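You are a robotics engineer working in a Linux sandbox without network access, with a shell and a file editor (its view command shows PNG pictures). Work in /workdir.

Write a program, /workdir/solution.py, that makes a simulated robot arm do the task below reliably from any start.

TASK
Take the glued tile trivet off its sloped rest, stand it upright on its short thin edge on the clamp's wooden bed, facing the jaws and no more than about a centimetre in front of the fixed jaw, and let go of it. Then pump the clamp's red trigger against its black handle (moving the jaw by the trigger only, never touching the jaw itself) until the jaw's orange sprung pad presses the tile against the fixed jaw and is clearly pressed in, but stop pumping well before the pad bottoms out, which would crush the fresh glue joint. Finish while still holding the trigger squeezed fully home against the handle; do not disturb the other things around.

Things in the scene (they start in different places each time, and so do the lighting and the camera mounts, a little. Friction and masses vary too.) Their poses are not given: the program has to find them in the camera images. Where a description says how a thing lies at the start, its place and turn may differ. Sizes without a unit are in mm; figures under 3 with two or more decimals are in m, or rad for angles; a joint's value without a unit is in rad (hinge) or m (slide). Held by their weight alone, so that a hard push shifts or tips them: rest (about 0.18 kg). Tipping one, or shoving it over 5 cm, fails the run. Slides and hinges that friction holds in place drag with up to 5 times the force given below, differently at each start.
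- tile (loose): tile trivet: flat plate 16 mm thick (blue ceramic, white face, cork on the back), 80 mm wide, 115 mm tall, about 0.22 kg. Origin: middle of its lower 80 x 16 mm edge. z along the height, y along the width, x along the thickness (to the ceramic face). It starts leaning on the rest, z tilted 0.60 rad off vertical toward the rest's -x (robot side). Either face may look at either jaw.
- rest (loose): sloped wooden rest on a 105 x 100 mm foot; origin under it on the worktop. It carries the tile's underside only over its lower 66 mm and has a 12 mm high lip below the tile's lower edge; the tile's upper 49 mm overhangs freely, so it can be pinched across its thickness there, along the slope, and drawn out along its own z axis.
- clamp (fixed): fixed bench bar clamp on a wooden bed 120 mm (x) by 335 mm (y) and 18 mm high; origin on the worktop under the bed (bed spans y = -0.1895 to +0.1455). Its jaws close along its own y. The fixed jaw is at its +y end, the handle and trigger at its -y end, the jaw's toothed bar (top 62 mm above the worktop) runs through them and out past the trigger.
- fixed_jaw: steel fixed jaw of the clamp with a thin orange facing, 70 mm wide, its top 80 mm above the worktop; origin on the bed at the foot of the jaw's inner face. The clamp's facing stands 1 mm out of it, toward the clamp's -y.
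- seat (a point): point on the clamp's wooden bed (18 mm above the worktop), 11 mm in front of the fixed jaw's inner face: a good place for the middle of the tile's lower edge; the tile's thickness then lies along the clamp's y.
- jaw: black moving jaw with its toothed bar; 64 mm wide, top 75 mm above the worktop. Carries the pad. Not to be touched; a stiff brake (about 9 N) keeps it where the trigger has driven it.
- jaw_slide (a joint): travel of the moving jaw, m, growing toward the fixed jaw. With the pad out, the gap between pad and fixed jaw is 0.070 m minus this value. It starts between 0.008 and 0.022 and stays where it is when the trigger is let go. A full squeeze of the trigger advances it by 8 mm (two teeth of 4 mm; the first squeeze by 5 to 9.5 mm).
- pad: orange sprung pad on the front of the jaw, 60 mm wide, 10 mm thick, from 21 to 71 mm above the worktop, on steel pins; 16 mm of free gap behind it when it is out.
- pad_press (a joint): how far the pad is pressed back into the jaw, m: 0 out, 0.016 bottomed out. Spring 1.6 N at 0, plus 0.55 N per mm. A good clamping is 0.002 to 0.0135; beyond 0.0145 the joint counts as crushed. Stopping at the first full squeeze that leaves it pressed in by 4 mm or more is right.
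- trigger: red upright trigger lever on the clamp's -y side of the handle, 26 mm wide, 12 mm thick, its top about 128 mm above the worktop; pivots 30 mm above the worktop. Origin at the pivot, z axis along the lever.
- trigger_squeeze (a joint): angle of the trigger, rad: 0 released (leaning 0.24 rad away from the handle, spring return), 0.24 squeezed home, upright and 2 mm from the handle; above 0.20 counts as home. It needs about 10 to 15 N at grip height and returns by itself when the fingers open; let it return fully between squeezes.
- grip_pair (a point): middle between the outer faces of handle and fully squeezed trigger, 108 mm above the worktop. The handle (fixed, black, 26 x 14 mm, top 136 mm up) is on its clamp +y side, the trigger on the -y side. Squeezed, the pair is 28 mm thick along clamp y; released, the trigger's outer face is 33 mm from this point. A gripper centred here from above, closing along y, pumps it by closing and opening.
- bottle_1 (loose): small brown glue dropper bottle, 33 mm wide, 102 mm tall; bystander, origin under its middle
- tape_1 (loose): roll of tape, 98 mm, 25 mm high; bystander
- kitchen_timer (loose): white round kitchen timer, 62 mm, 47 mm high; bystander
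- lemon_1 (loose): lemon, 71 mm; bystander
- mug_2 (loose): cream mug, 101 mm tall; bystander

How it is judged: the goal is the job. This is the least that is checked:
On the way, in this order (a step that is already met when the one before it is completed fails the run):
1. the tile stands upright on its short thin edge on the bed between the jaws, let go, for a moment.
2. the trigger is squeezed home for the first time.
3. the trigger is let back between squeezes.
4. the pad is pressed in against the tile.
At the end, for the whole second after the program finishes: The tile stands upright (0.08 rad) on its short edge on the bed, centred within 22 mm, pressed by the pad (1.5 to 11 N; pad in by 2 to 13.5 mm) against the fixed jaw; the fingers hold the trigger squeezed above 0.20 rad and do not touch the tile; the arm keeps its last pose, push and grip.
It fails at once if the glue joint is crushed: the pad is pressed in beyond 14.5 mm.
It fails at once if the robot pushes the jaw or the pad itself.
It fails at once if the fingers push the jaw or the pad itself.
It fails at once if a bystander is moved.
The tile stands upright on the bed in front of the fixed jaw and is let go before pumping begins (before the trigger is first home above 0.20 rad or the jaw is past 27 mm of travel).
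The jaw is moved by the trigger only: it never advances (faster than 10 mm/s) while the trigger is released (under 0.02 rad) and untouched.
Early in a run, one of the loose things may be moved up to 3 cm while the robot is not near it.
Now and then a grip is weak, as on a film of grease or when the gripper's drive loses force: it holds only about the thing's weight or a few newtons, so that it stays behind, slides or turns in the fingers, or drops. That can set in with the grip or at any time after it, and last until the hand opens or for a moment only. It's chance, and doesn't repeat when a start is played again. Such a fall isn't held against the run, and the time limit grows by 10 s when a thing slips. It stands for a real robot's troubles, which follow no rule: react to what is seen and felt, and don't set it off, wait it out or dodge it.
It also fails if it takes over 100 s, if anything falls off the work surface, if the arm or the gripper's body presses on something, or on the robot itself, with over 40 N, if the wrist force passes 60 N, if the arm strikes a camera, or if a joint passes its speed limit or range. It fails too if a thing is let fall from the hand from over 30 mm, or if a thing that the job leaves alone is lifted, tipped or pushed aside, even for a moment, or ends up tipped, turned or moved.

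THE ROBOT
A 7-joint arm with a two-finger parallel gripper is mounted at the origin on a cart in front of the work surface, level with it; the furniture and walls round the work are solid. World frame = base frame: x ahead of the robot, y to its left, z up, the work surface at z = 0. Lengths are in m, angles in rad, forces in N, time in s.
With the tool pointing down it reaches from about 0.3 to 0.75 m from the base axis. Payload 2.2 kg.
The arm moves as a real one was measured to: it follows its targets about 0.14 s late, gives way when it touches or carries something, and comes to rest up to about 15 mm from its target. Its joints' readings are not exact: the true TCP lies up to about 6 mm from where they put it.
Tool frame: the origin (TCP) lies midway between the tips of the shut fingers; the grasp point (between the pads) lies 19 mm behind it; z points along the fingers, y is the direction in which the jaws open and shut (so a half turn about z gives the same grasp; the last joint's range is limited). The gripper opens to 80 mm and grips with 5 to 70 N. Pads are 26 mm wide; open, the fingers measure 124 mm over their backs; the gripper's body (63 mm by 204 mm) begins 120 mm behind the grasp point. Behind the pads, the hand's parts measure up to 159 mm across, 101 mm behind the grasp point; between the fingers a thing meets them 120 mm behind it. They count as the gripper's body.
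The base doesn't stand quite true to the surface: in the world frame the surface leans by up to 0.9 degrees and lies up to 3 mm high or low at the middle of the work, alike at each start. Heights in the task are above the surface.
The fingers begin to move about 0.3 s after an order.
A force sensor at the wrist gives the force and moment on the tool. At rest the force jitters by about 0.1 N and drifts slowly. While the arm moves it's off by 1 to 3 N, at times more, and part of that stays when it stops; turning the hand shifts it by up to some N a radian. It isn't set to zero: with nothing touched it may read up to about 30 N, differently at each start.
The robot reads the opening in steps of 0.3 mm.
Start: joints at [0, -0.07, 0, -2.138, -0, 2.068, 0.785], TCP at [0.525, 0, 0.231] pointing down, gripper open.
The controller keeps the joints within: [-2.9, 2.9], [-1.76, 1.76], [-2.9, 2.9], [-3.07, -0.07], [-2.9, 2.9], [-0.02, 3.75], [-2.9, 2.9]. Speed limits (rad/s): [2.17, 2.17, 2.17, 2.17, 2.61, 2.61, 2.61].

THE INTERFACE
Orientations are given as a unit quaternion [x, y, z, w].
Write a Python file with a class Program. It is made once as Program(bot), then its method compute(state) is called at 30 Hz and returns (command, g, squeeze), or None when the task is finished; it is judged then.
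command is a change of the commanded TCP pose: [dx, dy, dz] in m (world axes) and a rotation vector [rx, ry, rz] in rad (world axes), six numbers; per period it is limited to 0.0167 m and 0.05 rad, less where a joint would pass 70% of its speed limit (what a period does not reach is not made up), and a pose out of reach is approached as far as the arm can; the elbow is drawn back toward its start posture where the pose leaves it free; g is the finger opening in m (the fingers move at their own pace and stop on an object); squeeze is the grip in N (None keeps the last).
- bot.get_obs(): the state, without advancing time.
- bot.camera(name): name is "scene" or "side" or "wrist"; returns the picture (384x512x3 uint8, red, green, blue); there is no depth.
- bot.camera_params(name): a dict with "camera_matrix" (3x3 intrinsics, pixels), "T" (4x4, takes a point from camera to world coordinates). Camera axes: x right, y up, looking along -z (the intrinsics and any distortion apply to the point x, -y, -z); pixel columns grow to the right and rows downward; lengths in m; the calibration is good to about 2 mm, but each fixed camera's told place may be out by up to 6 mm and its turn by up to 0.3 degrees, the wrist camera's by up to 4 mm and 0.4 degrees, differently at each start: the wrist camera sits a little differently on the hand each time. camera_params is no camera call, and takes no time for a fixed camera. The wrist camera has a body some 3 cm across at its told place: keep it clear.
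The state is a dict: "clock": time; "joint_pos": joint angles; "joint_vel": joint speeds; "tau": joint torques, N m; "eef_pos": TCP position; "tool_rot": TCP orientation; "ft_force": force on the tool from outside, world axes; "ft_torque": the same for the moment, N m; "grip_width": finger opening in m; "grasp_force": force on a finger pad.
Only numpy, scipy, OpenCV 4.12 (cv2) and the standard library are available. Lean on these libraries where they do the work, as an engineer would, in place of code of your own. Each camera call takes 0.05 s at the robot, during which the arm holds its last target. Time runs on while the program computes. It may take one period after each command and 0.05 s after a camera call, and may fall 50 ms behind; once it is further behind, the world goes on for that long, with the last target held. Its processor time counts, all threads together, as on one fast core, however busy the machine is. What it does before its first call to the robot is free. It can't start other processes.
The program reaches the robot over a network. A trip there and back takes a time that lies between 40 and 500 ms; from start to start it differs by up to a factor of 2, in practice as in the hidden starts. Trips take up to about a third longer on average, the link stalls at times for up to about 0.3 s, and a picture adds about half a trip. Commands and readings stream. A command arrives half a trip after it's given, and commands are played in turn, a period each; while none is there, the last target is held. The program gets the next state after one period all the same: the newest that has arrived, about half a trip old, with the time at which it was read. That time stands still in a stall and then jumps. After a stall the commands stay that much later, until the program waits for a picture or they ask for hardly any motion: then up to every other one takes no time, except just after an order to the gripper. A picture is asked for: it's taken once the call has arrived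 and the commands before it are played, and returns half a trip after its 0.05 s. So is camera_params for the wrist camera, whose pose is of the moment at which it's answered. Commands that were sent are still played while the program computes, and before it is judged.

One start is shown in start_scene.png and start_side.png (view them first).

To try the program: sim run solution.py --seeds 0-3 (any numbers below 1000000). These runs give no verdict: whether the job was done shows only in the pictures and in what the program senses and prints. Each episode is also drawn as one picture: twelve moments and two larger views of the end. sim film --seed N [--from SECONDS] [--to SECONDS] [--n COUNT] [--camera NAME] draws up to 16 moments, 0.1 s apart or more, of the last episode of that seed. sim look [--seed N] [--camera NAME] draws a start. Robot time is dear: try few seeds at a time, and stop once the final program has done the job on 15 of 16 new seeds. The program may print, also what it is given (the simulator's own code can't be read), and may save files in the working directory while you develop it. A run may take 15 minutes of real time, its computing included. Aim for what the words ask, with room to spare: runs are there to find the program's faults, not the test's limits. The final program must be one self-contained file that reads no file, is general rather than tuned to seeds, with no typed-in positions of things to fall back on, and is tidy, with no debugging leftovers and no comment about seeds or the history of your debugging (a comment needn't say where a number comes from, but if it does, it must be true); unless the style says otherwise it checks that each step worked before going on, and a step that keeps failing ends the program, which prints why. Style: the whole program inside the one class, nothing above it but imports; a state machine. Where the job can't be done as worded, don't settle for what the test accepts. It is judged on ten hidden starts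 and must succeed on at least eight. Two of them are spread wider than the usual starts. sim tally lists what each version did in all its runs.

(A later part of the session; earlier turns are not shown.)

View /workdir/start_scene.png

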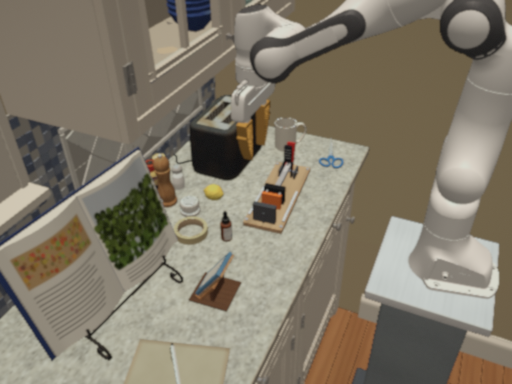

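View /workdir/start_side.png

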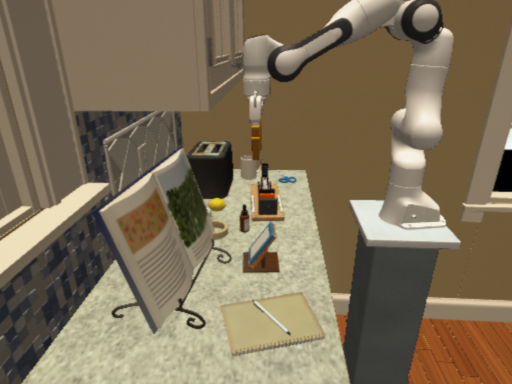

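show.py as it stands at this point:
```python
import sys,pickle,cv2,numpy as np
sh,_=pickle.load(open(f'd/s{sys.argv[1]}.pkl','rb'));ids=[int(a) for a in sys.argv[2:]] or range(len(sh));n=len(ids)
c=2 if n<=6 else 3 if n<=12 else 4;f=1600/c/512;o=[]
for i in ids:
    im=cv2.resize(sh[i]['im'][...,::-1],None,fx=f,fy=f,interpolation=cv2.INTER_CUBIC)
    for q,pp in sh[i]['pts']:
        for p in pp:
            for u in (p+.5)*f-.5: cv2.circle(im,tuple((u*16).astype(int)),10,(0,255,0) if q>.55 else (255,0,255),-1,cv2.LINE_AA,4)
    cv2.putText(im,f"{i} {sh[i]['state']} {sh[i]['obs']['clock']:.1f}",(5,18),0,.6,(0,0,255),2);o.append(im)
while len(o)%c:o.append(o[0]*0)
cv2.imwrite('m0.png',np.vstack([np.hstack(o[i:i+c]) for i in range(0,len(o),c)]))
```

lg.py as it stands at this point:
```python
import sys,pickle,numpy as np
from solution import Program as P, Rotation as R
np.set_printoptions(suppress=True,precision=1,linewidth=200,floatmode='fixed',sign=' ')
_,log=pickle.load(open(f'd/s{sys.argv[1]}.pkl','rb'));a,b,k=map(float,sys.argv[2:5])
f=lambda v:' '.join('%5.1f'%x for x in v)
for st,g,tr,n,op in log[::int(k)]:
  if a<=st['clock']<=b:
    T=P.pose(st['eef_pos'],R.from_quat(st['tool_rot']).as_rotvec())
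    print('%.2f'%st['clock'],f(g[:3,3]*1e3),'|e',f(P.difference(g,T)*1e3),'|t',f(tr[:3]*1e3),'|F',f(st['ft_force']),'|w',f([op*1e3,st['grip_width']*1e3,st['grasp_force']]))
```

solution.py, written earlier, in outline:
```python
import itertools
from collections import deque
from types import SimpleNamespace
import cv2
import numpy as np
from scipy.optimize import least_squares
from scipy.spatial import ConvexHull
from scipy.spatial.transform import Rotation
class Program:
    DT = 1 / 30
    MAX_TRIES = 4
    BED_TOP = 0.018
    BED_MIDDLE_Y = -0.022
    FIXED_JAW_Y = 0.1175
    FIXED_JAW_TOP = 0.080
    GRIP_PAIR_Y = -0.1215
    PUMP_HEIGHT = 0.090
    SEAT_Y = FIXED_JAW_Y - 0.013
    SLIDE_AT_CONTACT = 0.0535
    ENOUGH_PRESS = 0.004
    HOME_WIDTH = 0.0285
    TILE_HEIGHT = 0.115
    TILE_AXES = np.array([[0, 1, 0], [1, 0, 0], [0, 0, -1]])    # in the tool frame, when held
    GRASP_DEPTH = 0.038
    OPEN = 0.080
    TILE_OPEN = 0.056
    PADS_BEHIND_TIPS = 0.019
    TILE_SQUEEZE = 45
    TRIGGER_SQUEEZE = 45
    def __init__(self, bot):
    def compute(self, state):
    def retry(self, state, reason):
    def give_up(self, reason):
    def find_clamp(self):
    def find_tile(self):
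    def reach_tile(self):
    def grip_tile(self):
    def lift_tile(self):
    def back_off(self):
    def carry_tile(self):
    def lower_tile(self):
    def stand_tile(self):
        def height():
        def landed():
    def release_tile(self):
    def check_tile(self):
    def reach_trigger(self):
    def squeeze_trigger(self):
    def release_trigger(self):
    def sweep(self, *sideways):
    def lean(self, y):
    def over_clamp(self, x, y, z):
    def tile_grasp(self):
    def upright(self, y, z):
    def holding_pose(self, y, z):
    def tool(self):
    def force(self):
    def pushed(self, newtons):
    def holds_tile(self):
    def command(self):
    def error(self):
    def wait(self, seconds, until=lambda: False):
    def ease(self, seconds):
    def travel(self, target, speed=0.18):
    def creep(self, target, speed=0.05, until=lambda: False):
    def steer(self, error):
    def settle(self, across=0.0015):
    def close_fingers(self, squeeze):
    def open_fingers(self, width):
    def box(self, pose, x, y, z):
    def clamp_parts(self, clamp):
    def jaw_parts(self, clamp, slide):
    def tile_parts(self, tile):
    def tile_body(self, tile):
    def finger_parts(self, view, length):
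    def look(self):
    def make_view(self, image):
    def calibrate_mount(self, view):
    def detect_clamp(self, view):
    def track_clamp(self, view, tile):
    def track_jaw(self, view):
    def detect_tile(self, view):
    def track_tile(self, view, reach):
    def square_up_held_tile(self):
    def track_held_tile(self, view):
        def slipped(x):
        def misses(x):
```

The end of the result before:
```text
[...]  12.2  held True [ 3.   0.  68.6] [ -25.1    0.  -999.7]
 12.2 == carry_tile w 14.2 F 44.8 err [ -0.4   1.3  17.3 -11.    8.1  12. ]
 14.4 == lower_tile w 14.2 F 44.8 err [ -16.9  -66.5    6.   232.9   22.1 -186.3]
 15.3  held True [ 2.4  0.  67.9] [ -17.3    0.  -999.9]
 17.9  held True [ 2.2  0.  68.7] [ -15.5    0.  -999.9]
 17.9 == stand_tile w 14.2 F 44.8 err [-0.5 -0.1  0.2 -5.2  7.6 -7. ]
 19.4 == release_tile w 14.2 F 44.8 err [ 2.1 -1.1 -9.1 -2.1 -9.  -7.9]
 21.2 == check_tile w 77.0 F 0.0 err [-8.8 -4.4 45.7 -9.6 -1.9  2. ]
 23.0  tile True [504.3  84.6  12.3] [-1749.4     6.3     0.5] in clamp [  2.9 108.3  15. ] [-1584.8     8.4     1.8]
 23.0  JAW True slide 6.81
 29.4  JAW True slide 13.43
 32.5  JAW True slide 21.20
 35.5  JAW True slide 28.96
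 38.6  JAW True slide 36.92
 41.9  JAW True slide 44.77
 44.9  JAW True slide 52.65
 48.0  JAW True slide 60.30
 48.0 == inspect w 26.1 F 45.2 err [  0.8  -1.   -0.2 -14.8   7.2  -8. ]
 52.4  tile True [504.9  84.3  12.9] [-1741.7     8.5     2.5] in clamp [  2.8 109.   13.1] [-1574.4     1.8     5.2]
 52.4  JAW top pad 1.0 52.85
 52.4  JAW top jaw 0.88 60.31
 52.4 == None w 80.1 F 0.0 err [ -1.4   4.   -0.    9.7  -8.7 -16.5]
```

```bash
cd /workdir; python3 show.py 22 1 2 3 4 5 7; python3 lg.py 22 6.3 12.5 4; echo; python3 lg.py 19 13 20 5; sim film --seed 22 --from 9.5 --to 13 --n 6 --camera wrist | tee o2.txt; cp $(grep -o '/workdir.*png' o2.txt) m1.png
```

View /workdir/m0.png

View /workdir/m1.png

```text
6.35 484.2 334.9 124.5 |e  15.9  54.6 -44.2 -174.6 -123.2 403.7 |t   0.0   0.0   0.0 |F  -2.2  -5.2  -7.6 |w  56.0  55.9   0.0
6.48 485.4 338.7 121.4 |e  12.9  44.8 -35.0 -135.3 -101.5 315.3 |t   0.0   0.0   0.0 |F  -2.5  -3.7  -8.4 |w  56.0  55.9   0.0
6.62 485.6 339.2 121.0 |e  10.8  32.7 -23.6 -91.4 -74.5 217.0 |t   0.0   0.0   0.0 |F  -2.0  -5.3  -7.8 |w  56.0  55.9   0.0
6.75 485.6 339.2 121.0 |e   9.6  22.3 -13.1 -53.6 -51.2 131.5 |t   0.0   0.0   0.0 |F  -2.2  -4.8  -8.2 |w  56.0  55.9   0.0
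7.47 486.1 338.3 120.9 |e   5.0   5.2   1.6   3.9 -15.7   4.5 |t   0.6   0.3   0.1 |F  -1.8  -4.9  -8.2 |w  56.0  55.9   0.0
7.61 489.2 332.8 120.3 |e   8.1  -0.3   1.0   3.6 -17.1   1.9 |t   1.9   1.0   0.4 |F  -2.0  -4.9  -8.2 |w  56.0  55.9   0.0
7.74 492.7 326.7 119.8 |e  11.4  -6.4   0.4   2.8 -18.6  -0.8 |t   3.1   1.7   0.7 |F  -2.0  -4.3  -8.3 |w  56.0  55.9   0.0
7.88 493.9 324.7 119.5 |e  10.2  -7.0  -0.3   2.9 -16.0  -2.9 |t   4.1   2.6   0.9 |F  -2.2  -4.4  -7.6 |w  56.0  55.9   0.0
8.01 495.3 324.3 117.4 |e   6.2  -3.4  -3.1   3.0 -10.2  -2.7 |t   4.3   4.2   0.7 |F  -1.8  -4.8  -7.3 |w  56.0  55.9   0.0
8.14 498.3 323.3 113.0 |e   3.7   0.1  -7.8   2.5  -5.5  -1.1 |t   4.0   5.6   0.1 |F  -1.7  -4.9  -8.0 |w  56.0  55.9   0.0
8.28 502.4 321.9 106.9 |e   5.6   0.3 -13.1   2.6  -3.8  -2.3 |t   3.5   6.4  -0.4 |F  -1.5  -4.7  -7.8 |w  56.0  55.9   0.0
8.39 507.2 320.3  99.8 |e  10.2  -1.6 -18.1   2.5  -2.5  -4.3 |t   3.2   6.9  -0.7 |F  -2.1  -4.8  -7.7 |w  56.0  55.9   0.0
8.53 512.3 318.6  92.4 |e  14.6  -3.3 -20.6   2.1  -1.3  -5.8 |t   3.2   7.2  -0.8 |F  -2.1  -5.1  -8.2 |w  56.0  55.9   0.0
8.68 517.2 316.9  85.1 |e  16.3  -3.9 -20.9   1.5  -0.7  -5.6 |t   3.4   7.5  -0.7 |F  -1.9  -3.8  -7.9 |w  56.0  55.9   0.0
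8.81 521.6 315.5  78.8 |e  16.0  -3.7 -19.7   0.9  -1.0  -4.4 |t   3.8   7.7  -0.5 |F  -1.4  -4.4  -8.0 |w  56.0  55.9   0.0
8.94 524.9 314.4  73.9 |e  14.1  -3.1 -16.7   0.5  -1.7  -2.7 |t   4.2   7.9  -0.3 |F  -1.2  -4.5  -8.1 |w  56.0  55.9   0.0
9.07 526.7 313.8  71.2 |e  10.8  -2.4 -12.1   0.2  -2.5  -1.1 |t   4.6   8.0  -0.0 |F  -1.7  -4.9  -8.3 |w  56.0  55.9   0.0
9.20 527.0 313.7  70.8 |e   6.7  -1.5  -6.6   0.1  -3.1   0.2 |t   4.7   8.2   0.6 |F  -1.4  -4.4  -7.8 |w  56.0  55.9   0.0
9.33 527.0 313.7  70.8 |e   3.0  -1.0  -1.9   0.2  -3.5   1.2 |t   4.6   8.3   1.2 |F  -1.3  -4.6  -8.2 |w  56.0  55.9   0.0
9.83 527.0 313.7  70.8 |e  -0.4  -2.7   0.0   1.5   0.9  -1.0 |t   4.6   8.3   1.2 |F  -1.8  -4.7  -8.0 |w   0.0  55.9   0.0
9.97 527.0 313.7  70.8 |e  -0.4  -2.7  -0.0   1.6   1.1  -1.1 |t   4.6   8.3   1.2 |F  -1.6  -4.8  -8.1 |w   0.0  55.9   0.0
10.11 527.0 313.7  70.8 |e  -0.6  -2.6  -0.1   1.4   1.2  -0.9 |t   4.6   8.3   1.2 |F  -1.5  -4.7  -8.0 |w   0.0  55.9   0.0
10.23 527.0 313.7  70.8 |e  -0.9  -2.5  -0.2   1.2   1.8  -1.2 |t   4.6   8.3   1.2 |F  -1.6  -4.7  -8.1 |w   0.0  55.9   0.0
10.37 527.0 313.7  70.8 |e  -1.1  -2.6  -0.4   1.4   2.8  -1.9 |t   4.6   8.3   1.2 |F  -1.7  -5.0  -8.0 |w   0.0  52.0   0.0
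10.50 527.0 313.7  70.8 |e  -1.3  -2.7  -0.6   1.7   3.9  -2.8 |t   4.6   8.3   1.2 |F  -1.5  -4.7  -8.1 |w   0.0  39.5   0.0
10.62 527.0 313.7  70.8 |e  -1.2  -3.0  -0.2   2.1   4.0  -4.2 |t   4.6   8.3   1.2 |F  -3.3  -5.2  -9.5 |w   0.0  27.0   1.0
10.76 527.0 313.7  70.8 |e   0.0  -3.9   0.9   3.9   3.4  -6.5 |t   4.6   8.3   1.2 |F  -4.0  -5.6  -8.0 |w   0.0  19.6  45.2
10.90 527.0 313.7  70.8 |e  -0.1  -3.9   0.7   5.1   4.8  -6.7 |t   4.6   8.3   1.2 |F  -4.4  -5.7  -7.3 |w   0.0  19.6  45.2
11.03 527.0 313.7  70.8 |e  -0.3  -3.8   0.5   5.9   6.0  -7.0 |t   4.6   8.3   1.2 |F  -4.6  -5.6  -7.2 |w  56.0  19.6  45.2
11.16 527.0 313.7  70.8 |e  -0.5  -3.8   0.3   6.6   7.0  -7.3 |t   4.6   8.3   1.2 |F  -4.8  -5.7  -6.7 |w  56.0  19.6  45.2
11.30 527.0 313.7  70.8 |e  -0.7  -3.7   0.1   7.4   8.0  -7.6 |t   4.6   8.3   1.2 |F  -5.1  -5.8  -7.0 |w  56.0  19.6  45.2
11.43 527.0 313.7  70.8 |e  -0.8  -3.7  -0.1   8.0   9.0  -8.0 |t   4.6   8.3   1.2 |F  -5.3  -5.8  -6.8 |w  56.0  19.6  45.2
11.57 527.0 313.7  70.8 |e  -1.1  -3.7  -0.1   8.2   9.6  -8.4 |t   4.6   8.3   1.2 |F  -3.8  -5.5  -8.5 |w  56.0  22.7   2.7
11.70 527.0 313.7  70.8 |e  -1.6  -3.4   0.5   6.3   9.0  -8.6 |t   4.6   8.3   1.2 |F  -1.6  -5.1  -8.1 |w  56.0  34.6   0.0
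11.82 527.0 313.7  70.8 |e  -2.6  -2.9   0.2   4.1   9.7  -7.9 |t   4.6   8.3   1.2 |F  -1.2  -5.1  -8.0 |w  56.0  46.9   0.0
11.97 526.2 314.0  71.9 |e  -3.9  -2.4   1.2   3.7  10.4  -7.9 |t   4.3   8.0   1.1 |F  -2.1  -5.0  -8.0 |w  56.0  55.4   0.0
12.09 520.9 315.7  79.7 |e  -9.2  -0.8   8.8   3.9  11.1  -8.6 |t   3.8   7.4   0.8 |F  -2.1  -5.2  -8.1 |w  56.0  55.9   0.0
12.23 512.5 318.5  92.1 |e -17.7   1.7  21.0   4.3  11.8  -9.4 |t   3.3   6.7   0.6 |F  -2.1  -4.9  -8.1 |w  56.0  55.9   0.0
12.37 503.3 321.6 105.7 |e -26.0   3.8  34.7   2.7  10.8  -8.3 |t   2.8   6.0   0.5 |F  -1.8  -5.2  -8.3 |w  56.0  55.9   0.0
12.50 495.4 324.2 117.2 |e -30.9   1.7  44.2  -8.0   8.3  -1.8 |t   2.4   4.6   0.5 |F  -2.0  -5.2  -8.6 |w  56.0  55.9   0.0

13.51 495.3 300.9 118.5 |e -14.2  -4.5  26.9 -18.2   9.1  13.3 |t   1.8   2.6  -2.2 |F  -1.8  -4.5   2.9 |w   0.0  13.9  45.0
13.69 486.3 306.1 142.1 |e -23.2   0.7  50.5 -18.2   9.1  13.4 |t   1.2   1.7  -1.4 |F  -1.9  -4.5   2.7 |w   0.0  13.9  45.0
13.86 476.9 311.4 166.6 |e -32.2   6.0  74.9 -18.0   7.8  13.7 |t   0.5   0.7  -0.6 |F  -1.8  -4.6   2.4 |w   0.0  13.9  45.0
14.03 470.9 314.9 182.4 |e -35.2   8.2  82.5 -13.2   3.5  15.3 |t   0.0   0.1  -0.1 |F  -1.7  -4.8   1.4 |w   0.0  13.9  45.0
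14.20 470.7 313.3 184.1 |e -29.1   1.4  61.0  -3.6   6.4   5.5 |t   0.0   0.0  -0.0 |F  -1.8  -4.4   2.3 |w   0.0  13.9  45.0
14.36 473.0 302.4 184.1 |e -17.7 -15.4  33.5  25.2  19.7 -47.5 |t   0.0   0.0  -0.0 |F  -2.3  -4.7   3.2 |w   0.0  13.9  45.0
14.50 477.0 283.4 184.1 |e  -6.3 -37.4  14.1  70.9  40.8 -137.1 |t   0.0   0.0  -0.0 |F  -2.5  -4.1   4.4 |w   0.0  13.9  45.0
14.69 482.4 258.3 184.1 |e   3.8 -61.3   5.8 126.9  64.3 -245.9 |t   0.0   0.0  -0.0 |F  -2.5  -4.3   3.2 |w   0.0  13.9  45.0
14.79 488.6 228.9 184.0 |e  11.6 -87.3   7.7 191.1  83.6 -364.2 |t   0.0   0.0  -0.0 |F  -2.5  -4.2   3.2 |w   0.0  13.9  45.0
15.02 495.4 197.0 184.0 |e  15.2 -100.0  10.9 231.2  83.3 -428.7 |t   0.0   0.0  -0.0 |F  -2.6  -3.2   2.9 |w   0.0  13.9  45.0
15.19 502.3 164.6 184.0 |e  15.0 -108.3   9.3 268.8  91.2 -486.9 |t   0.0   0.0  -0.0 |F  -2.4  -3.4   3.1 |w   0.0  13.9  45.0
15.37 508.9 133.5 183.9 |e  17.5 -113.4   8.7 283.4  89.3 -515.6 |t   0.0   0.0  -0.0 |F  -2.6  -3.8   2.8 |w   0.0  13.9  45.0
15.53 514.9 105.6 183.9 |e  17.0 -111.2   8.2 281.5  86.3 -513.1 |t   0.0   0.0  -0.0 |F  -1.6  -3.1   2.9 |w   0.0  13.9  45.0
15.68 519.8  82.7 183.9 |e  14.9 -101.1   7.9 263.0  79.3 -473.3 |t   0.0   0.0  -0.0 |F  -1.4  -4.3   3.5 |w   0.0  13.9  45.0
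15.82 523.2  66.7 183.8 |e  13.2 -88.3   8.0 235.9  69.9 -415.0 |t   0.0   0.0  -0.0 |F  -1.3  -4.2   3.5 |w   0.0  13.9  45.0
16.02 524.7  59.5 183.8 |e   9.8 -58.2   9.8 166.0  45.7 -277.2 |t   0.0   0.0  -0.0 |F  -1.0  -4.2   2.3 |w   0.0  13.9  45.0
16.19 524.7  59.3 183.8 |e   6.6 -31.9  11.2 103.2  27.0 -160.6 |t   0.0   0.0  -0.0 |F  -1.8  -4.7   2.5 |w   0.0  13.9  45.0
16.37 524.8  59.3 183.7 |e   3.8 -10.7   9.8  52.7  13.6 -66.2 |t   0.1   0.1   0.0 |F  -2.4  -5.1   3.0 |w   0.0  13.9  45.0
17.12 524.9  59.7 179.7 |e   2.7   1.9   3.0  14.0  -1.7   1.5 |t   0.9   0.6   0.1 |F  -2.0  -4.7   3.0 |w   0.0  13.9  45.0
17.32 525.2  60.4 171.1 |e   2.9   2.9  -5.6  11.9 -11.8   2.5 |t   1.6   1.2   0.2 |F  -1.9  -4.7   2.8 |w   0.0  13.9  45.0
17.50 525.5  61.5 159.3 |e   3.4   3.6 -17.4   7.9 -25.8   4.2 |t   2.3   1.8   0.2 |F  -2.0  -4.5   2.8 |w   0.0  13.9  45.0
17.67 526.0  62.7 145.8 |e   4.0   4.0 -30.5   2.6 -42.6   6.6 |t   3.0   2.2   0.3 |F  -1.9  -5.0   2.8 |w   0.0  13.9  45.0
17.83 526.4  63.9 132.1 |e   2.3   3.8 -40.2  -1.9 -53.8   7.9 |t   3.6   2.4   0.3 |F  -1.9  -4.8   3.4 |w   0.0  13.9  45.0
18.00 526.8  65.0 119.4 |e   0.2   3.1 -41.5  -5.3 -56.5   6.7 |t   3.5   2.3   0.3 |F  -1.4  -4.7   3.5 |w   0.0  13.9  45.0
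18.17 527.1  65.9 109.4 |e  -0.8   2.3 -36.8  -7.2 -54.2   3.4 |t   3.1   2.1   0.3 |F  -1.4  -4.7   2.3 |w   0.0  13.9  45.0
18.33 527.3  66.4 103.4 |e  -1.6   1.3 -28.8  -8.6 -45.3  -0.7 |t   2.5   1.8   0.2 |F  -1.9  -4.1   3.1 |w   0.0  13.9  45.0
18.49 527.5  67.3 101.1 |e  -1.7   0.8 -19.3  -9.6 -31.3  -4.6 |t   1.9   1.4   0.0 |F  -1.6  -4.5   2.6 |w   0.0  13.9  45.0
18.66 528.1  70.5  96.3 |e  -0.7   2.6 -13.4 -11.0 -16.7  -8.4 |t   1.3   0.8  -0.4 |F  -1.6  -4.5   2.5 |w   0.0  13.9  45.0
18.82 528.1  70.5  96.3 |e   0.1   1.8  -5.7 -12.3  -6.7 -11.0 |t   1.0   0.3  -0.5 |F  -1.7  -4.5   2.3 |w   0.0  13.9  45.0
18.98 528.1  70.5  96.3 |e   0.8   1.2  -2.7 -13.5  -1.9 -12.3 |t   1.1  -0.2  -0.1 |F  -2.0  -4.5   3.1 |w   0.0  13.9  45.0
19.79 528.2  70.4  95.8 |e   1.7  -1.1   2.2 -15.2   2.4  -6.8 |t   1.5  -0.6  -0.0 |F  -2.0  -4.9   3.3 |w   0.0  13.9  45.0
19.93 528.2  70.3  94.7 |e   1.7  -1.2   1.1 -15.3   1.1  -7.0 |t   2.0  -0.9   0.0 |F  -2.2  -5.1   3.6 |w   0.0  13.9  45.0
picture: /workdir/pics/part_0_22.png
```

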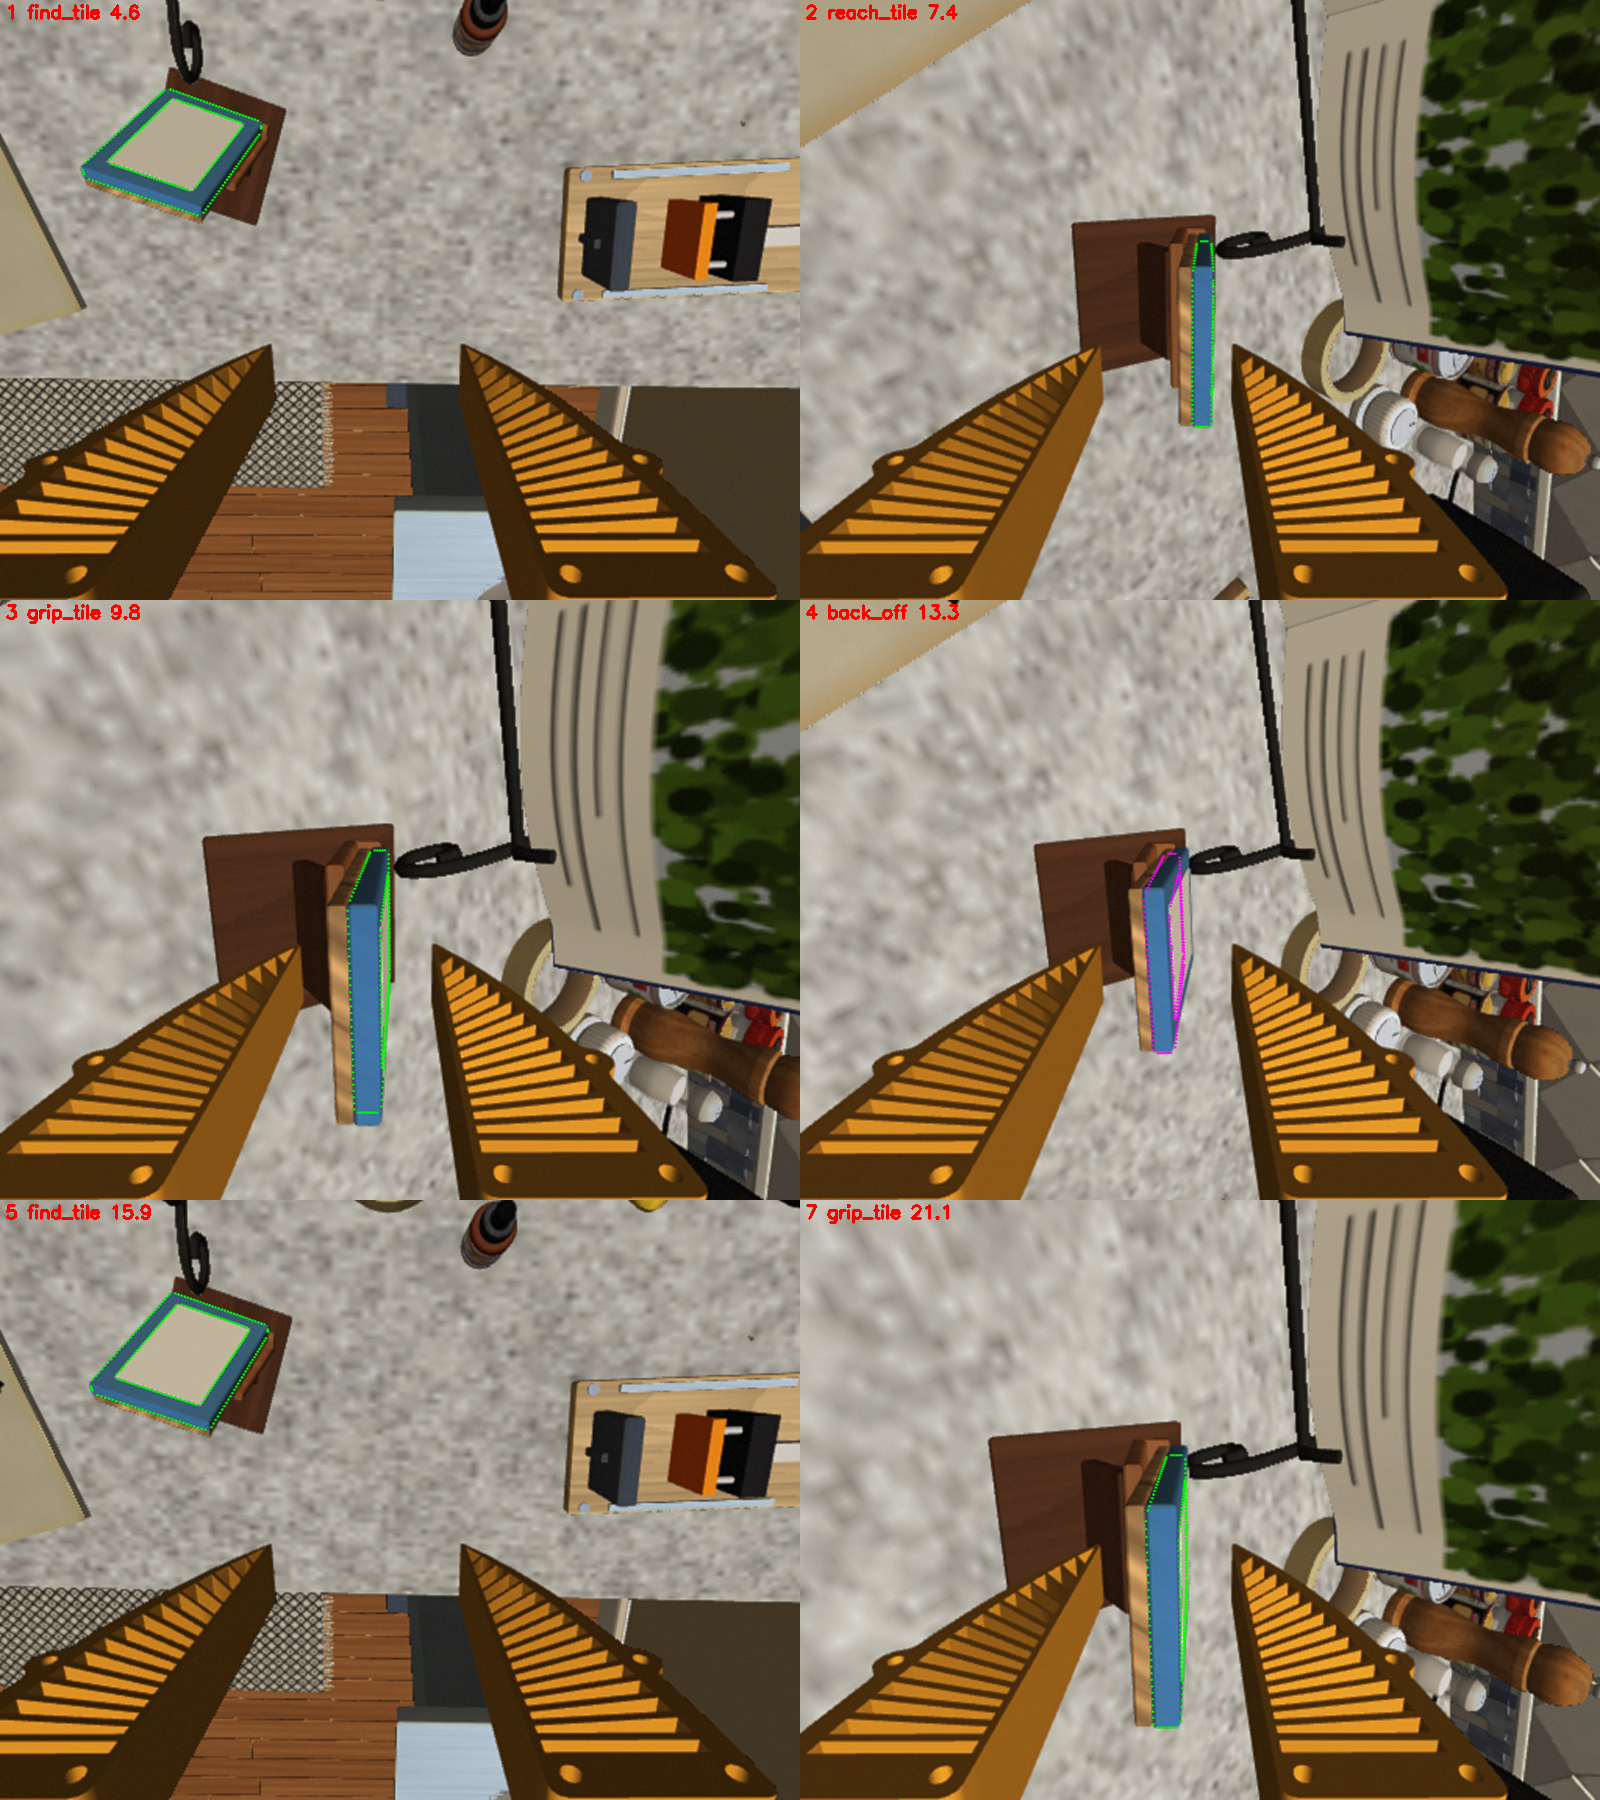

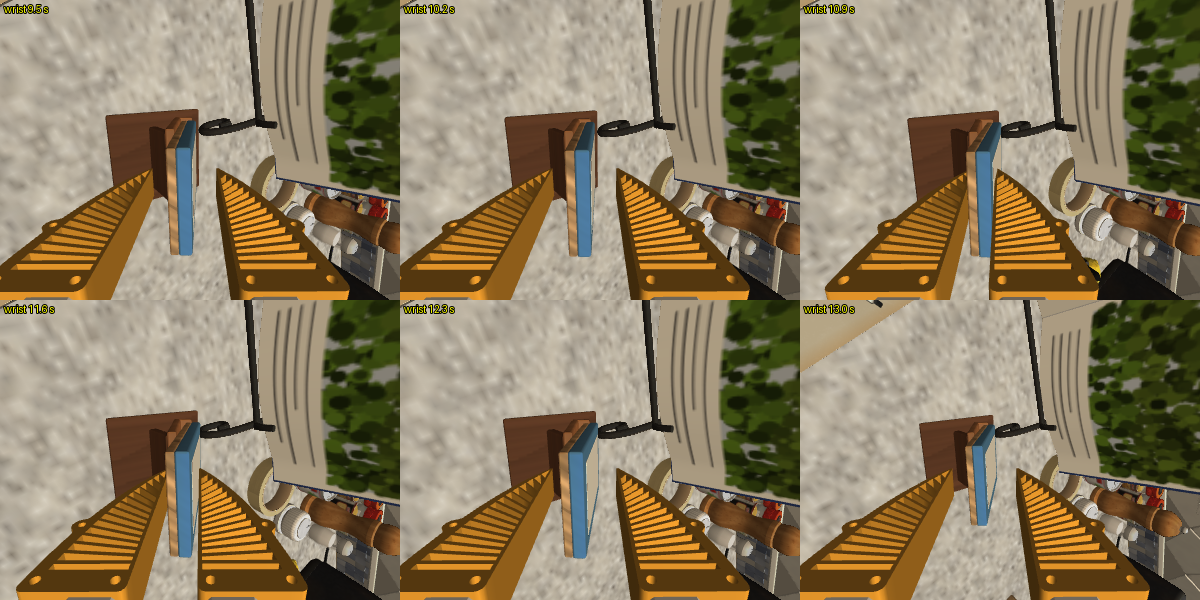

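```bash
cd /workdir; cat > held.py <<'E'
import sys,pickle,numpy as np,cv2
from solution import Program
o=[]
for s in sys.argv[1:]:
  sh,_=pickle.load(open(f'd/s{s}.pkl','rb'))
  for a in sh:
    if a['state'] in('lift_tile','lower_tile','stand_tile'):
      p=Program.__new__(Program);p.__dict__.update(a['mem']);p.obs=a['obs'];v=p.make_view(a['im'])
      b=cv2.cvtColor(np.clip(v.channels['cool']*300+128,0,255).astype(np.uint8),8)
      o.append(cv2.resize(np.vstack([a['im'][140:380,205:260,::-1],b[140:380,205:260]]),None,fx=3,fy=3,interpolation=0))
cv2.imwrite('m0.png',np.hstack(o))
E
python3 held.py 19 20 21 23
```

View /workdir/m0.png

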